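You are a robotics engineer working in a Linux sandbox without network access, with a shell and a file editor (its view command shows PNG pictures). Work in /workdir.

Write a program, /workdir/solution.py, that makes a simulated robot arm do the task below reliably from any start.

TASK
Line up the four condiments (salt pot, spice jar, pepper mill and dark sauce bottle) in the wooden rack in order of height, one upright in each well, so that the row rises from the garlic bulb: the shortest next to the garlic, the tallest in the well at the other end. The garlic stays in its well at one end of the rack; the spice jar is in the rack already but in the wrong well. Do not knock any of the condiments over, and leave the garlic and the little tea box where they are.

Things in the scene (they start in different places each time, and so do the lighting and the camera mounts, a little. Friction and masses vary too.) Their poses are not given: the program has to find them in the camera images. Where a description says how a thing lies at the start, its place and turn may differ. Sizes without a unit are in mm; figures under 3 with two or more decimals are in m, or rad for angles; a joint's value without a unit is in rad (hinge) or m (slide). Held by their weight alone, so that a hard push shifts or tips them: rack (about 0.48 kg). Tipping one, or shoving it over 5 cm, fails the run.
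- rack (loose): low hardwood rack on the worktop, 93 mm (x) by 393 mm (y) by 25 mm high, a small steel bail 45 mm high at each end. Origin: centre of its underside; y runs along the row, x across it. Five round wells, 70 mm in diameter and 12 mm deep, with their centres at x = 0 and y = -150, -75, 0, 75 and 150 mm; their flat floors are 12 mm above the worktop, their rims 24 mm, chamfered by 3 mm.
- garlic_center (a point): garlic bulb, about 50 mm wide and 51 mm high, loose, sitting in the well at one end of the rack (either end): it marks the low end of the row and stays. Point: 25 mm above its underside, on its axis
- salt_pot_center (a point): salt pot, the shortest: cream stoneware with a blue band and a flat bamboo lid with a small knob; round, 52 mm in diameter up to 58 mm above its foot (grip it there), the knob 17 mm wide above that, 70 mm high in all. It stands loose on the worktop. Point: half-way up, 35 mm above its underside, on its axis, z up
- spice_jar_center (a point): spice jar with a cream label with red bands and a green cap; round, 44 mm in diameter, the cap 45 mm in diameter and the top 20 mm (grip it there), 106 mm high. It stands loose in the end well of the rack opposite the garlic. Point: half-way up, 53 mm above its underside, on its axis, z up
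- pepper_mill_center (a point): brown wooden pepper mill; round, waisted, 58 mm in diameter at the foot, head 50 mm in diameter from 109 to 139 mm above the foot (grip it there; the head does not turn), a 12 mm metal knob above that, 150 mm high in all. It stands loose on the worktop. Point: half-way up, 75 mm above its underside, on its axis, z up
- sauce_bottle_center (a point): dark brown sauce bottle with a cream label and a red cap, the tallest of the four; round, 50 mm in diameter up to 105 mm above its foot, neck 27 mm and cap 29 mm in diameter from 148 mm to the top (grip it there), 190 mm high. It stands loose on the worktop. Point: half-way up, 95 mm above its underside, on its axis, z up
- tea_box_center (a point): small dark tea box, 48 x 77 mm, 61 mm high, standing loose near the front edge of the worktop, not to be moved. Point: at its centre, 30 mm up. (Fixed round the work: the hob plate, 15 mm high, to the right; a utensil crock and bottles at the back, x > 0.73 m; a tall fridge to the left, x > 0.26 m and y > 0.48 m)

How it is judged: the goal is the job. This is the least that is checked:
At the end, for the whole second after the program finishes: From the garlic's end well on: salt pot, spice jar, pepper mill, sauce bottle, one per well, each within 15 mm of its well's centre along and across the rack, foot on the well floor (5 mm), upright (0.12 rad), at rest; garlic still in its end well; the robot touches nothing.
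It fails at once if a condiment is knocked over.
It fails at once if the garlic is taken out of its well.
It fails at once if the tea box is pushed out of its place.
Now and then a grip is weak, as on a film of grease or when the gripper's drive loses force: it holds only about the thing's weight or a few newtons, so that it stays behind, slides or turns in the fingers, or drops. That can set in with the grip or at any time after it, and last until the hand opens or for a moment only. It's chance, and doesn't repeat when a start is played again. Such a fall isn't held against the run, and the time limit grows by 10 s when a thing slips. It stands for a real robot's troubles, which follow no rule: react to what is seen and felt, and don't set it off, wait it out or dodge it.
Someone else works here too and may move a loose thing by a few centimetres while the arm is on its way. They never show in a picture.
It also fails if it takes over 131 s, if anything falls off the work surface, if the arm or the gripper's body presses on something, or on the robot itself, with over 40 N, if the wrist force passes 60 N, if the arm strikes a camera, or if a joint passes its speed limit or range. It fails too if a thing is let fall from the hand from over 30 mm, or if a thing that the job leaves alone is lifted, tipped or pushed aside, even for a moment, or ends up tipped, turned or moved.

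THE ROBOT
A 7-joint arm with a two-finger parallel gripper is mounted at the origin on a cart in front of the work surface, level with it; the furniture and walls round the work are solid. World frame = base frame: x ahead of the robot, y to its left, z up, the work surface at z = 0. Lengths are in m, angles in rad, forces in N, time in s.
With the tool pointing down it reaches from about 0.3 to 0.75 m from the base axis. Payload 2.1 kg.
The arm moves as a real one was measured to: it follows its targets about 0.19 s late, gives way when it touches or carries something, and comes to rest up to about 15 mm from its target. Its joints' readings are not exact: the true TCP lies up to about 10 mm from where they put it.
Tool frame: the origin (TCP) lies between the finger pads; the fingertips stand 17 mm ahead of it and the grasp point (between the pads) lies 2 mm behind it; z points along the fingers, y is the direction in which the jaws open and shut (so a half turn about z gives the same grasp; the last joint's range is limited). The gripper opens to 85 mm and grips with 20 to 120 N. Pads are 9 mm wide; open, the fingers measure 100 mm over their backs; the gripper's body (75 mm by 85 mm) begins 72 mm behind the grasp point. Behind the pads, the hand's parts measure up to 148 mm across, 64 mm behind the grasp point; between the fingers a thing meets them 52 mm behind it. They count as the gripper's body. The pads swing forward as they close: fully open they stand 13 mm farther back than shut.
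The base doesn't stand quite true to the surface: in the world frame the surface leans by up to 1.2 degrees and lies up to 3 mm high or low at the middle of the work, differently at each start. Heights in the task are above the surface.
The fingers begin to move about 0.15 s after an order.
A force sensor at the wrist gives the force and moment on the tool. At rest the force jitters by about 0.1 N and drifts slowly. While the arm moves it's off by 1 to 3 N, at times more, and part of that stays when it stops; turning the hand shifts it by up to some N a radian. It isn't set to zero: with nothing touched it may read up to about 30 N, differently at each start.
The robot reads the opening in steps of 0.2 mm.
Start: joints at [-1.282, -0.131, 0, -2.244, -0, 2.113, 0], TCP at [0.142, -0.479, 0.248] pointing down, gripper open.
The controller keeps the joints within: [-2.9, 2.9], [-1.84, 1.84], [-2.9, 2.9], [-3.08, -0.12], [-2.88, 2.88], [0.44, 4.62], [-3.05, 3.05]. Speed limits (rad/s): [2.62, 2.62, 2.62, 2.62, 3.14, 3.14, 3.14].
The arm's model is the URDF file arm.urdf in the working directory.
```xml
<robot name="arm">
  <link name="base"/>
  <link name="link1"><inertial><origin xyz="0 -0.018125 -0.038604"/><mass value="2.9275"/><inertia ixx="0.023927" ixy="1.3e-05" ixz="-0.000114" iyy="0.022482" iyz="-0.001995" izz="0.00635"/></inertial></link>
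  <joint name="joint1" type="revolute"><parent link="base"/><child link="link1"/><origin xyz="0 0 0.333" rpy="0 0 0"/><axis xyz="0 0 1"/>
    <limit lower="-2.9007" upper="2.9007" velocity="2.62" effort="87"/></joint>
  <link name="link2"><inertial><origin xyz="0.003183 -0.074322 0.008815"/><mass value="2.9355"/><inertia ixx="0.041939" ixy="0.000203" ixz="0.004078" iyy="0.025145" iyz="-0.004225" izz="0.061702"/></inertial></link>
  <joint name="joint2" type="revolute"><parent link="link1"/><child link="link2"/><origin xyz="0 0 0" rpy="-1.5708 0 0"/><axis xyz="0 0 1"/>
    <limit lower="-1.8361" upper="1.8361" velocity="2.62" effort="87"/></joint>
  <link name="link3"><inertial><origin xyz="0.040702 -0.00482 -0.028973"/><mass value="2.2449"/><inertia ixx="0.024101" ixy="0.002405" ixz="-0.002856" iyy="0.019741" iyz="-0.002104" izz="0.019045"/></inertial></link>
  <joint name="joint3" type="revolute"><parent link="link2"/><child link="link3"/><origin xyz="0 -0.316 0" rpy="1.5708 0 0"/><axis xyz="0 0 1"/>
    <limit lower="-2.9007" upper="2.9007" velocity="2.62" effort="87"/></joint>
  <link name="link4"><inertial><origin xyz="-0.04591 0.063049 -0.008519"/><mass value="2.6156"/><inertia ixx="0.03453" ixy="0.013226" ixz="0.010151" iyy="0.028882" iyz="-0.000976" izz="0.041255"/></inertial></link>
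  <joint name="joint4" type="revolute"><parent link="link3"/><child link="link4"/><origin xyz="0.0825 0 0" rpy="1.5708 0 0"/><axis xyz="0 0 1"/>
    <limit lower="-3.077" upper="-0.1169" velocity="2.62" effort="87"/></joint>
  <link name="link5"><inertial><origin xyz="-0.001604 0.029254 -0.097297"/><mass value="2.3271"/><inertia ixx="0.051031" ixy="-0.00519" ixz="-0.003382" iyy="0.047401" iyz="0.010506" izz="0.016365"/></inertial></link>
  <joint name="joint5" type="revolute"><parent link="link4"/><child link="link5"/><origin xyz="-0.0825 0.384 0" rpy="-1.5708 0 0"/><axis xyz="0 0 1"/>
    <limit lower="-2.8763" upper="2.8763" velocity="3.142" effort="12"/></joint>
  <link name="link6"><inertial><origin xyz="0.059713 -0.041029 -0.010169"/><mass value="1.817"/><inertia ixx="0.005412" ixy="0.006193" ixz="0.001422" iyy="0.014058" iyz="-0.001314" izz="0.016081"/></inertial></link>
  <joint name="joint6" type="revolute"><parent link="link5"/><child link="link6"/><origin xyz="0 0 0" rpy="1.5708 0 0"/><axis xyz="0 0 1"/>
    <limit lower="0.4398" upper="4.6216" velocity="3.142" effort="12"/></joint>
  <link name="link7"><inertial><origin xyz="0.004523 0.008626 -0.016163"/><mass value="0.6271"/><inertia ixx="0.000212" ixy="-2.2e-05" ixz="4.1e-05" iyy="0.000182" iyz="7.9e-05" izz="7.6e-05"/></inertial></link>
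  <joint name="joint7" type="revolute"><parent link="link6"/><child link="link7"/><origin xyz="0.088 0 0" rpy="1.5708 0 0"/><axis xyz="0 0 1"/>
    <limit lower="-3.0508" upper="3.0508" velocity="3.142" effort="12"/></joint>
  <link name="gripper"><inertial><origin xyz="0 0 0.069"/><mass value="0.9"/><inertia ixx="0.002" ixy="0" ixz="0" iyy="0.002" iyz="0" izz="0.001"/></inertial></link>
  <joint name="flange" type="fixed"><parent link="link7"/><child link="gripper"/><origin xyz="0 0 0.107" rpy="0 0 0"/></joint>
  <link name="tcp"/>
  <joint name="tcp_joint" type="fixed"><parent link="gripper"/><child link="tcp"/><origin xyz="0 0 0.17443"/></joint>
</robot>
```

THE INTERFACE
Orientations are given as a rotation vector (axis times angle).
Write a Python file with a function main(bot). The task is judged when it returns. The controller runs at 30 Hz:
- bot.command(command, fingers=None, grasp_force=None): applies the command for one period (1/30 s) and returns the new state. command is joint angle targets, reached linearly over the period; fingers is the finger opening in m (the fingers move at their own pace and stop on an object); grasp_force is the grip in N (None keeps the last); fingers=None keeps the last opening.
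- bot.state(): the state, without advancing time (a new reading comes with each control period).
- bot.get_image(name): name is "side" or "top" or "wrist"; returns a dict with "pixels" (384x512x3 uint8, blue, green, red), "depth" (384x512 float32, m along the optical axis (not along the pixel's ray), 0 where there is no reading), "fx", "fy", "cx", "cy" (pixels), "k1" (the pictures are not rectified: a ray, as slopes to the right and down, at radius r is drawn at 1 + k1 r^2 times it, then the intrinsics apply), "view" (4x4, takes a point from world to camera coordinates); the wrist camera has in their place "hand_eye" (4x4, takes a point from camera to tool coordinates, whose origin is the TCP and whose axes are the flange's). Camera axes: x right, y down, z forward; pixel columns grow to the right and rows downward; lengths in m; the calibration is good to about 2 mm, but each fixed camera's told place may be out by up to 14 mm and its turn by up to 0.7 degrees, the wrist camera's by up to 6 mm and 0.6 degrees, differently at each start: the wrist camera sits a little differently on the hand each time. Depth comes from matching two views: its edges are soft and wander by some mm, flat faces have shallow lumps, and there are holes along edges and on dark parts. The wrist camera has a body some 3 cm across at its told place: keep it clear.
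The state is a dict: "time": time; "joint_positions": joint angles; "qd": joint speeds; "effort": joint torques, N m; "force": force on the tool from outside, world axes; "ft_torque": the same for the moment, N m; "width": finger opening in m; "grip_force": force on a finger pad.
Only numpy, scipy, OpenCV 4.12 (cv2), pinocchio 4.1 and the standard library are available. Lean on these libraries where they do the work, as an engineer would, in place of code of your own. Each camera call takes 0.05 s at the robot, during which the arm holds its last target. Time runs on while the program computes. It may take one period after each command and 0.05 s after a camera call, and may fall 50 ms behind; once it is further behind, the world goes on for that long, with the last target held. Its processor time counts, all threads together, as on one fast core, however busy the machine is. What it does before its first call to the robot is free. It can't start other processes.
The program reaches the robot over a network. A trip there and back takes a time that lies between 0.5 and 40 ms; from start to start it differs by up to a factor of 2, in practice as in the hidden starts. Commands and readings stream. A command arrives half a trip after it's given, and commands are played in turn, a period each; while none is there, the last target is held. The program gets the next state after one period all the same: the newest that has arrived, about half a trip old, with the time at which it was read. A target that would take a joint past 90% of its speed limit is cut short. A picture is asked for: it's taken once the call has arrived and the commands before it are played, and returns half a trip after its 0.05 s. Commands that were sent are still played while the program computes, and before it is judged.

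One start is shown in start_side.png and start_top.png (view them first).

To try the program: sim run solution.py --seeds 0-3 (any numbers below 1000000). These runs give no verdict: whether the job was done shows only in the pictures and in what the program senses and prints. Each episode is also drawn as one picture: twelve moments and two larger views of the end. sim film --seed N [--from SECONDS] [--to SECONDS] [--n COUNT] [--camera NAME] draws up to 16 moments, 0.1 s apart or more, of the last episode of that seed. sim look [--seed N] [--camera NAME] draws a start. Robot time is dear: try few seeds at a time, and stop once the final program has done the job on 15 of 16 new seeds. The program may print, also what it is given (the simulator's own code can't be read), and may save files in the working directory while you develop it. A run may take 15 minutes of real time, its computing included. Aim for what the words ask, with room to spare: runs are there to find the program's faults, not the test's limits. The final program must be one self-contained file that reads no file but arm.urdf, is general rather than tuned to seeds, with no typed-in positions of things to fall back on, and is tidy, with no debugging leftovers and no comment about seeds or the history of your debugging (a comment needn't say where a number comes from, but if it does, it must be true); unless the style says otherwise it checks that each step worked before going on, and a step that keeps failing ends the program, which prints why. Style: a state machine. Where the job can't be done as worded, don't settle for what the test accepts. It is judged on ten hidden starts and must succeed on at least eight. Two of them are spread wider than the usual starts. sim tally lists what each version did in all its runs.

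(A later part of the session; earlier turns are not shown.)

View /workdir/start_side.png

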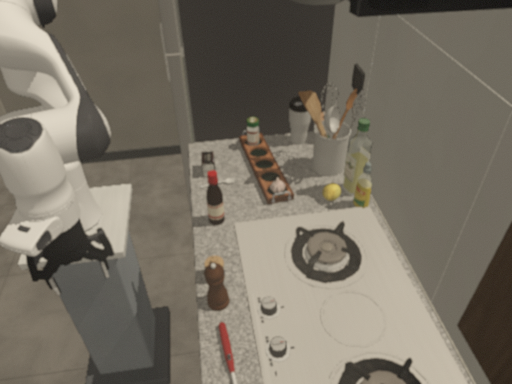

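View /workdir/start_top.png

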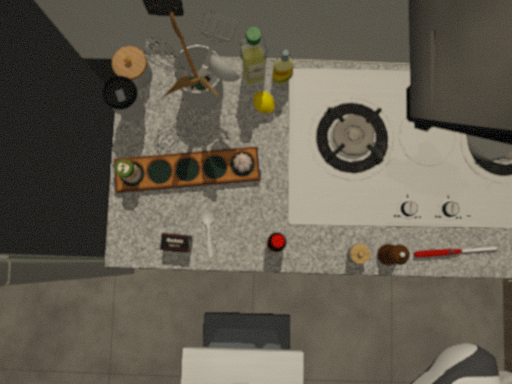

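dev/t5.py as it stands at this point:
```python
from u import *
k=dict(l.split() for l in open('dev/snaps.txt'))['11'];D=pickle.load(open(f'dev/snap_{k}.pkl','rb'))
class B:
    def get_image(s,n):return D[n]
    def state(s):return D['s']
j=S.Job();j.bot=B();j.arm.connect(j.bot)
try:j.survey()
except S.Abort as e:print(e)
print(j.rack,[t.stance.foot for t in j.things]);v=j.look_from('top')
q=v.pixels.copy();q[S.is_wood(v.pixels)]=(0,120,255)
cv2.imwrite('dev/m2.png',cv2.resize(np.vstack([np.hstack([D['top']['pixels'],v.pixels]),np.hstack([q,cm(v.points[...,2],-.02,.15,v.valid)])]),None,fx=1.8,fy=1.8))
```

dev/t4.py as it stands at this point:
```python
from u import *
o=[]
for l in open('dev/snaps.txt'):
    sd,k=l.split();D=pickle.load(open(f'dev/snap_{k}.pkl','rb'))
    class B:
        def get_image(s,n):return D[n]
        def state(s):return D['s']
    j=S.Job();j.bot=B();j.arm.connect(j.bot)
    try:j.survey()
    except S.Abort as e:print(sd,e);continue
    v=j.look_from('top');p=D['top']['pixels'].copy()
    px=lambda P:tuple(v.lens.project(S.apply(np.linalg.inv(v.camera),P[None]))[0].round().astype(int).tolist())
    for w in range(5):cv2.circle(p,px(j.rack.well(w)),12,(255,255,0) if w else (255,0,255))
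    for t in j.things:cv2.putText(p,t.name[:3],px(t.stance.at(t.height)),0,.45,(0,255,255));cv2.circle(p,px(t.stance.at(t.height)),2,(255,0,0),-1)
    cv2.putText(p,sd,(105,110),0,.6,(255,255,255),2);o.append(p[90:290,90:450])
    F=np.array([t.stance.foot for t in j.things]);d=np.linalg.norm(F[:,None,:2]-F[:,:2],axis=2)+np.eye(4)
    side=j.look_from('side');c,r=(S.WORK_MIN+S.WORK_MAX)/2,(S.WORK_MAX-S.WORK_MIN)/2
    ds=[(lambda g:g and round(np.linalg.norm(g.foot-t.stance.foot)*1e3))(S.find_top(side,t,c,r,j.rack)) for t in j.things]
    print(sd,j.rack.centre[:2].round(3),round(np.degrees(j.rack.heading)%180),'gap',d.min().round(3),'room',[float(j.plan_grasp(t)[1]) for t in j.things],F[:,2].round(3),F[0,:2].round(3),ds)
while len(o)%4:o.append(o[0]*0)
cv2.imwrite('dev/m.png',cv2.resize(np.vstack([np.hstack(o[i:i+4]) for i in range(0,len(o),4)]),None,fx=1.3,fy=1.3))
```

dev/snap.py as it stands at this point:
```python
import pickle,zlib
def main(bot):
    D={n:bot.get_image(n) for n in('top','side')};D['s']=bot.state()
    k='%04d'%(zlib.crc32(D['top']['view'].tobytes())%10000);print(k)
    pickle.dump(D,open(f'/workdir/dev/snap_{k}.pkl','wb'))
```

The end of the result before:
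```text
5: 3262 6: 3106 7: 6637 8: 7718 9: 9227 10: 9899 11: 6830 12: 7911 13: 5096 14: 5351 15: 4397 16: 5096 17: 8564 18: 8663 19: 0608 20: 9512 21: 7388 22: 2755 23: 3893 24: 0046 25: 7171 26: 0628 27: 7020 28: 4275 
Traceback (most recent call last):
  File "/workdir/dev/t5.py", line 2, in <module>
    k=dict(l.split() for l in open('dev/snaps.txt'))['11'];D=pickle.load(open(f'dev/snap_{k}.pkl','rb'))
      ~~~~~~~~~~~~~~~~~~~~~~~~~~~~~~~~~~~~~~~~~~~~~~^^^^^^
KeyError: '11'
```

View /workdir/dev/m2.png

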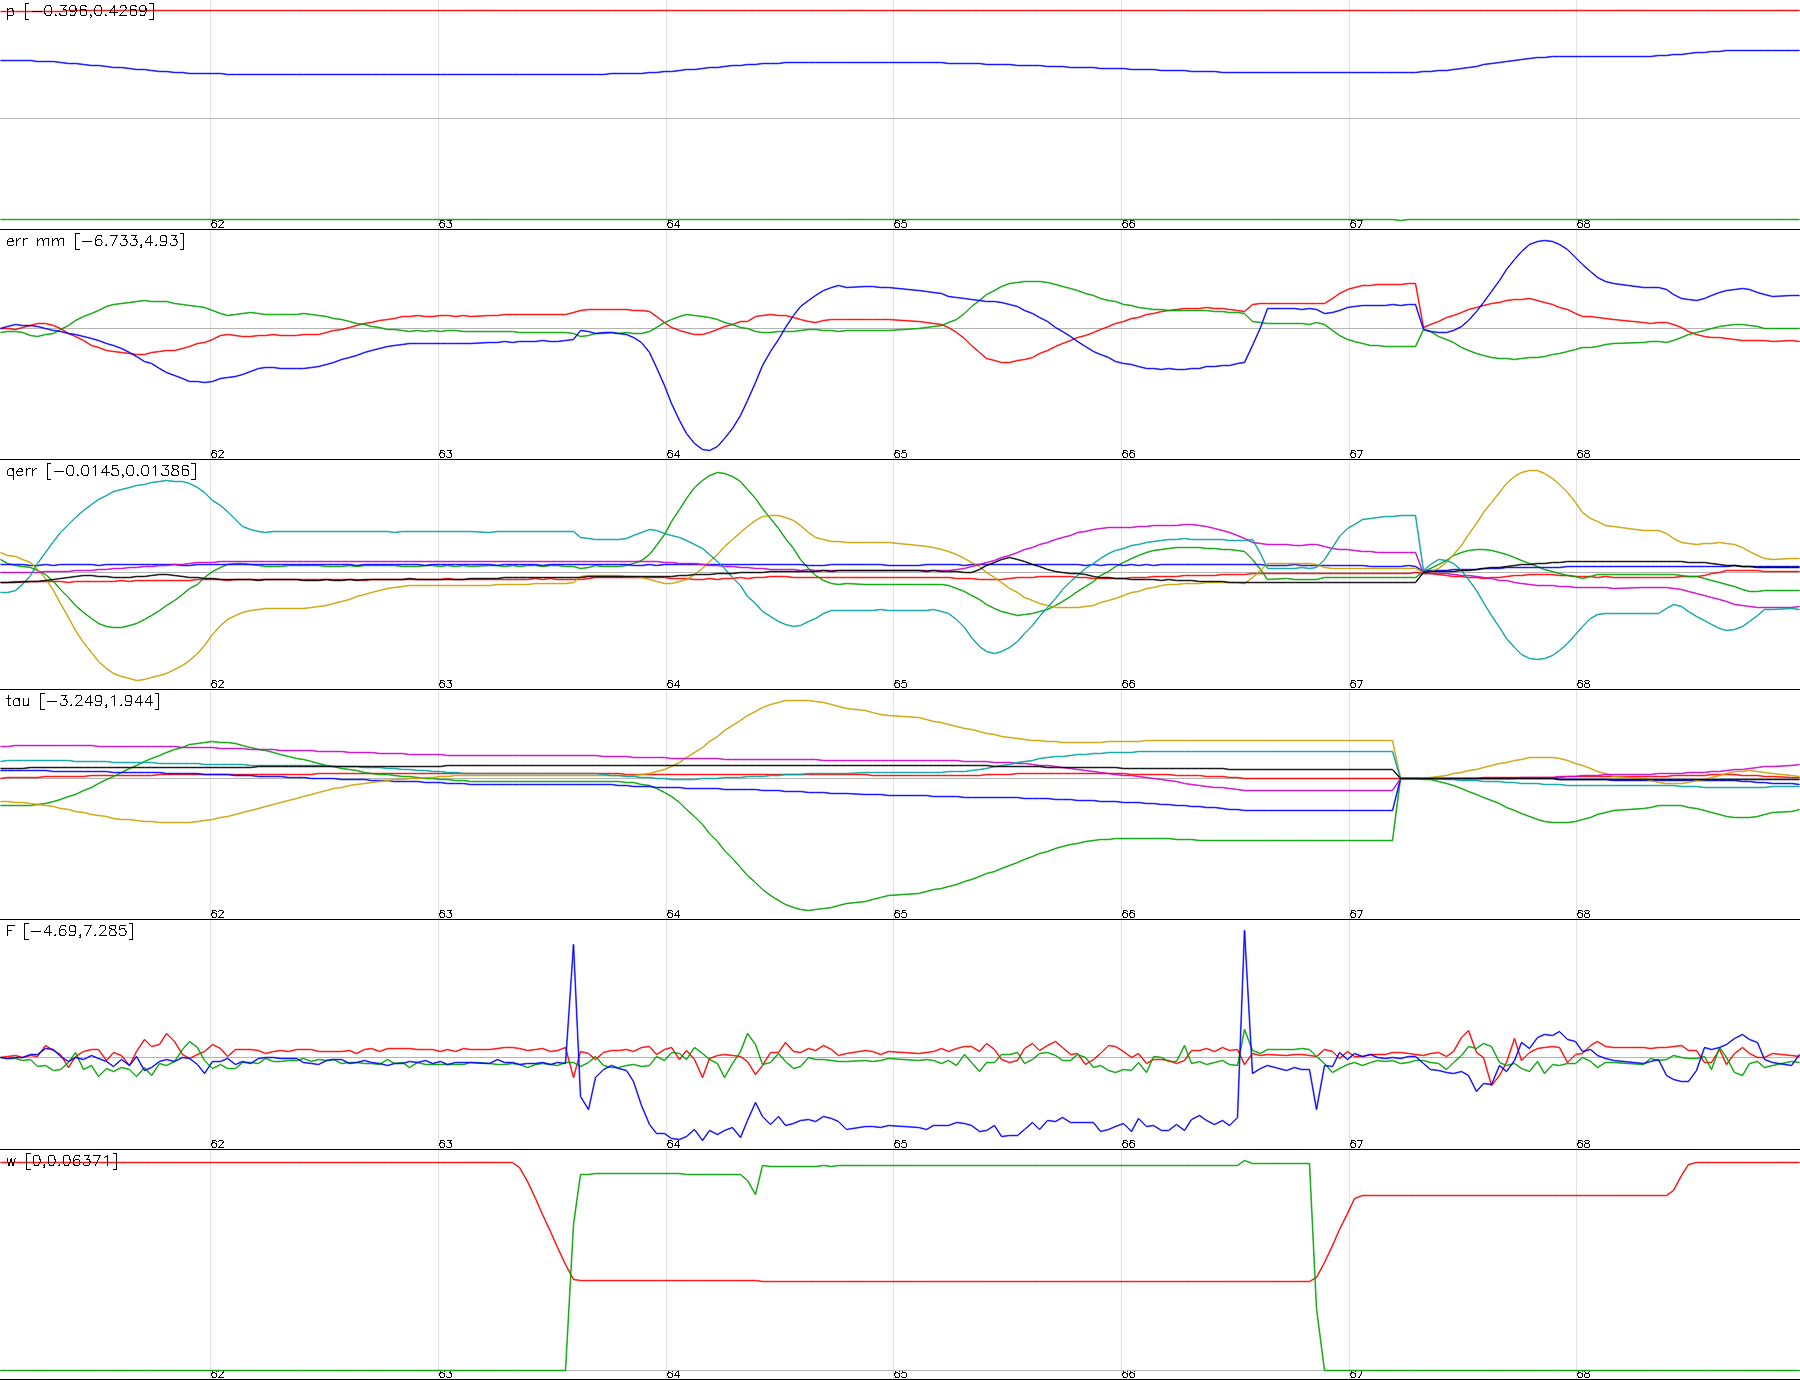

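```bash
cd /workdir; sed -i "s/\['11'\]/['11:']/" dev/t5.py; python dev/t5.py; python dev/t4.py >/dev/null
```

View /workdir/dev/m2.png

View /workdir/dev/m.png

```text
there is no garlic in the well opposite the spice jar
Rack(centre=array([0.588 , 0.1619, 0.    ]), heading=np.float64(1.53588974175501)) [array([0.596, 0.316, 0.012]), array([ 0.412 , -0.268 ,  0.0066]), array([0.428, 0.008, 0.   ]), array([ 0.416 , -0.076 ,  0.0045])]
```

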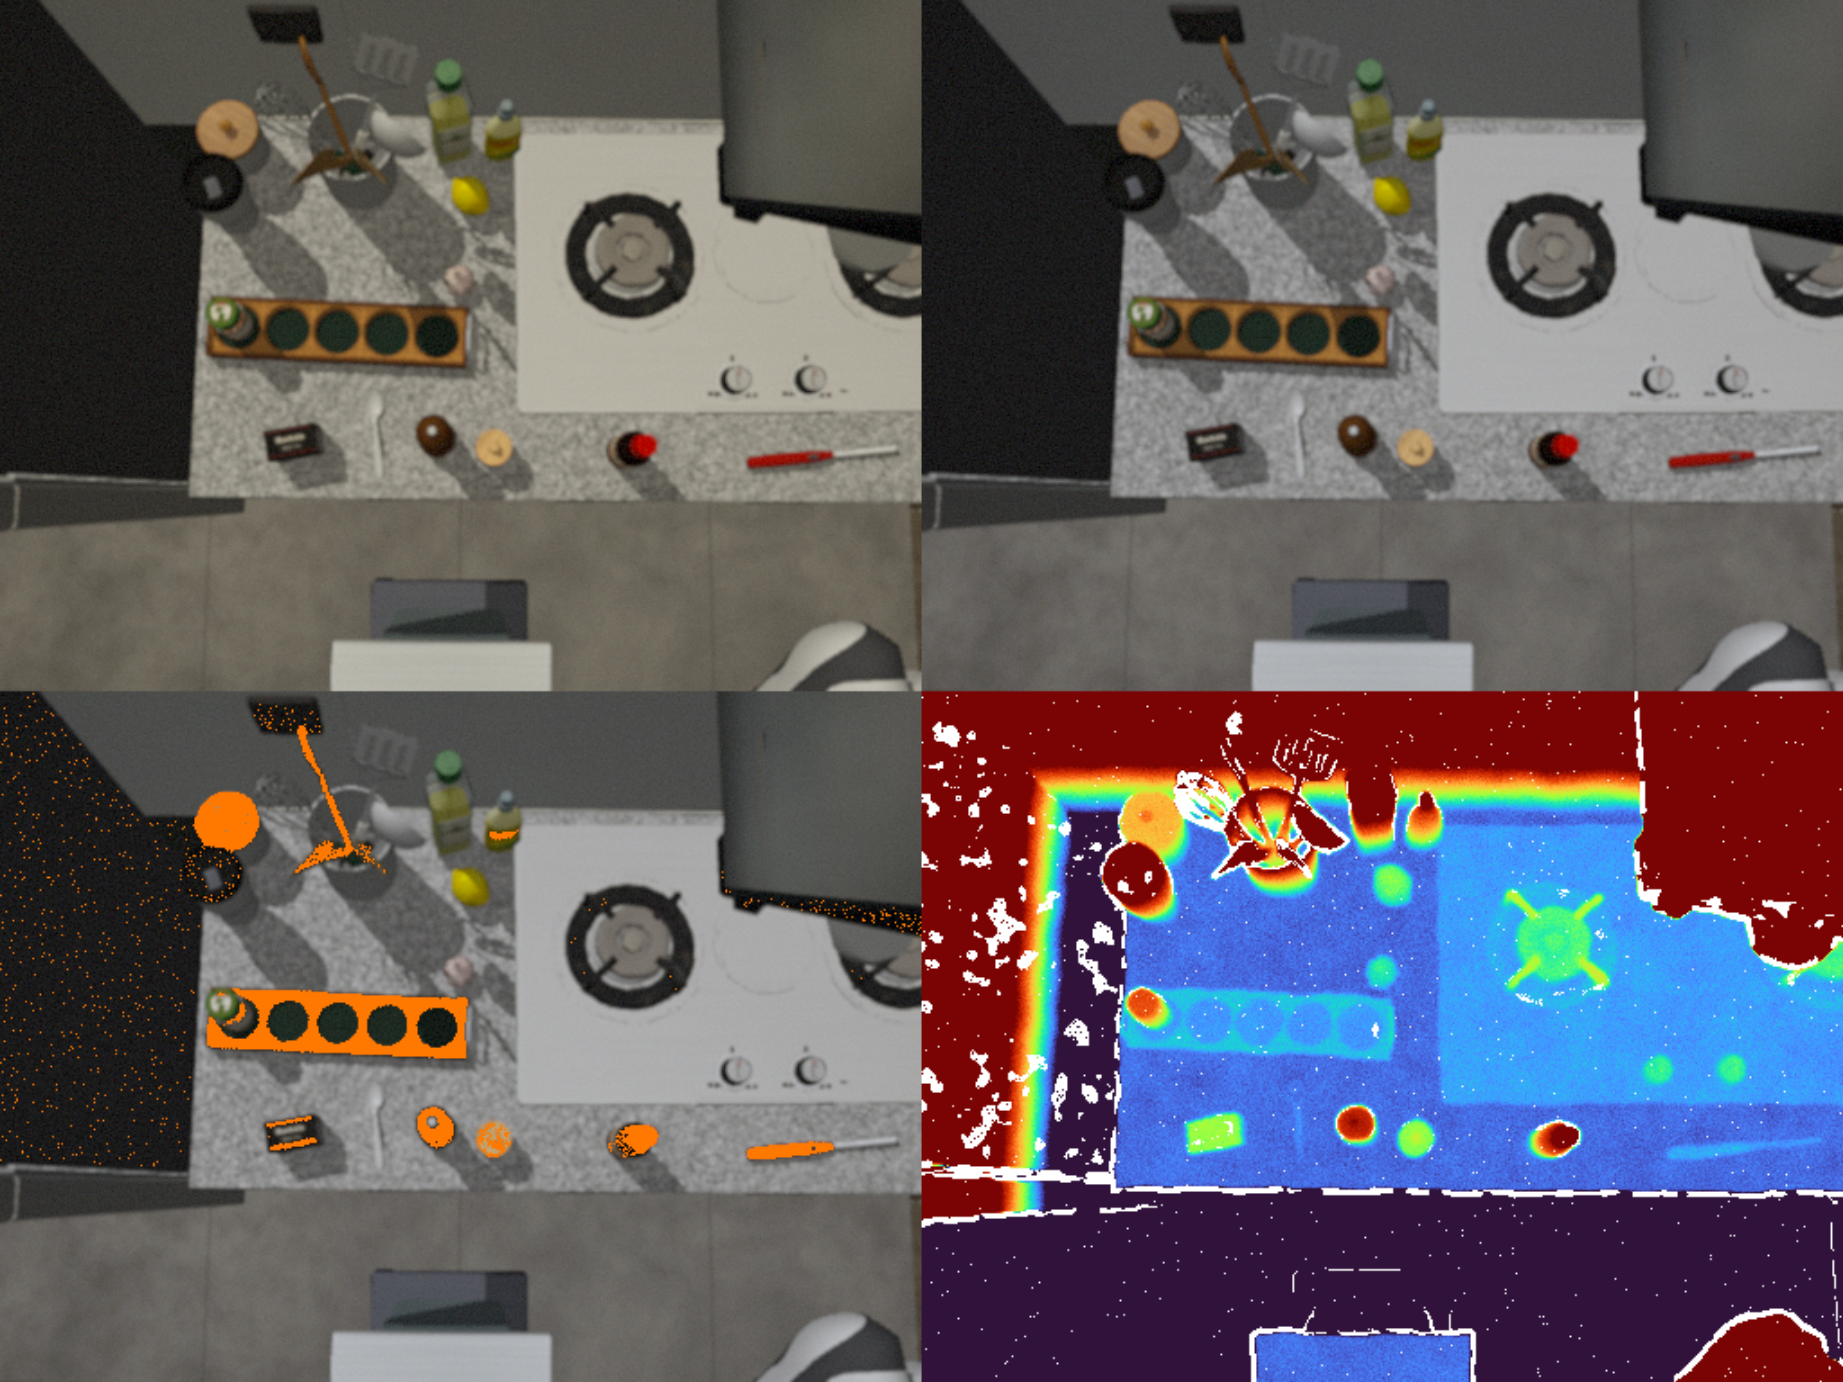

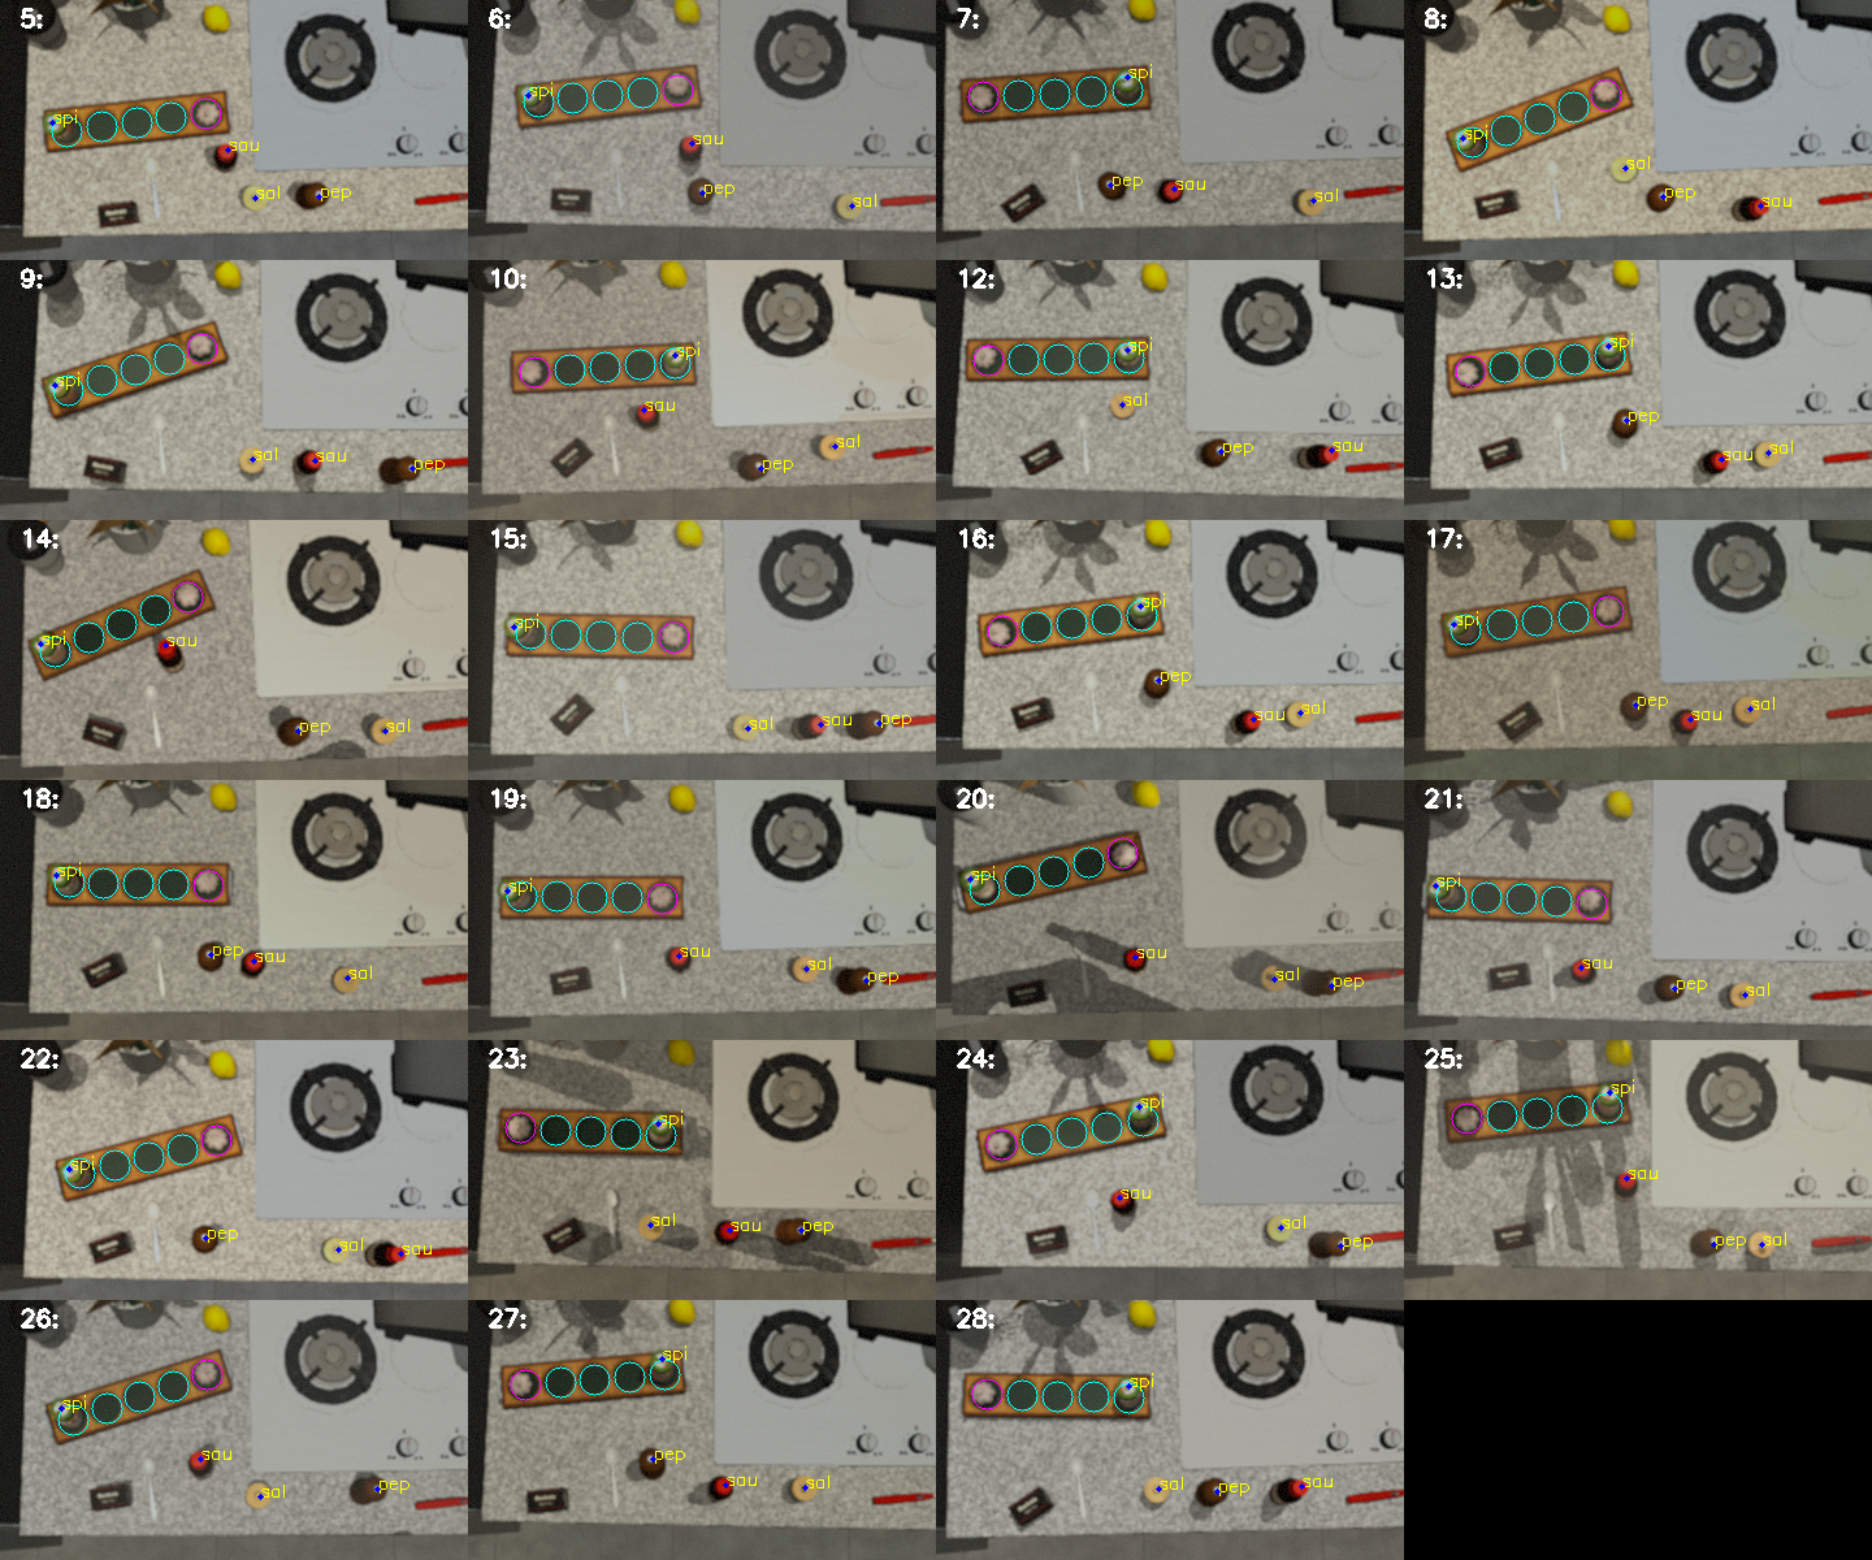

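```bash
cd /workdir; sim look --seed 11 --camera top; sim run dev/snap.py --seeds 11; sim film --seed 11 --camera top --n 4
```

```text
picture: /workdir/pics/look_11.png
seed 11: ran (1.4 s)
  peaks (forces smoothed over 0.04 s; joint_speed as a share of its limit): {'wrist_N': 0.06, 'joint_speed': 0.0}
  printed:
    6830
1 run
picture: /workdir/pics/part_0_11.png
```

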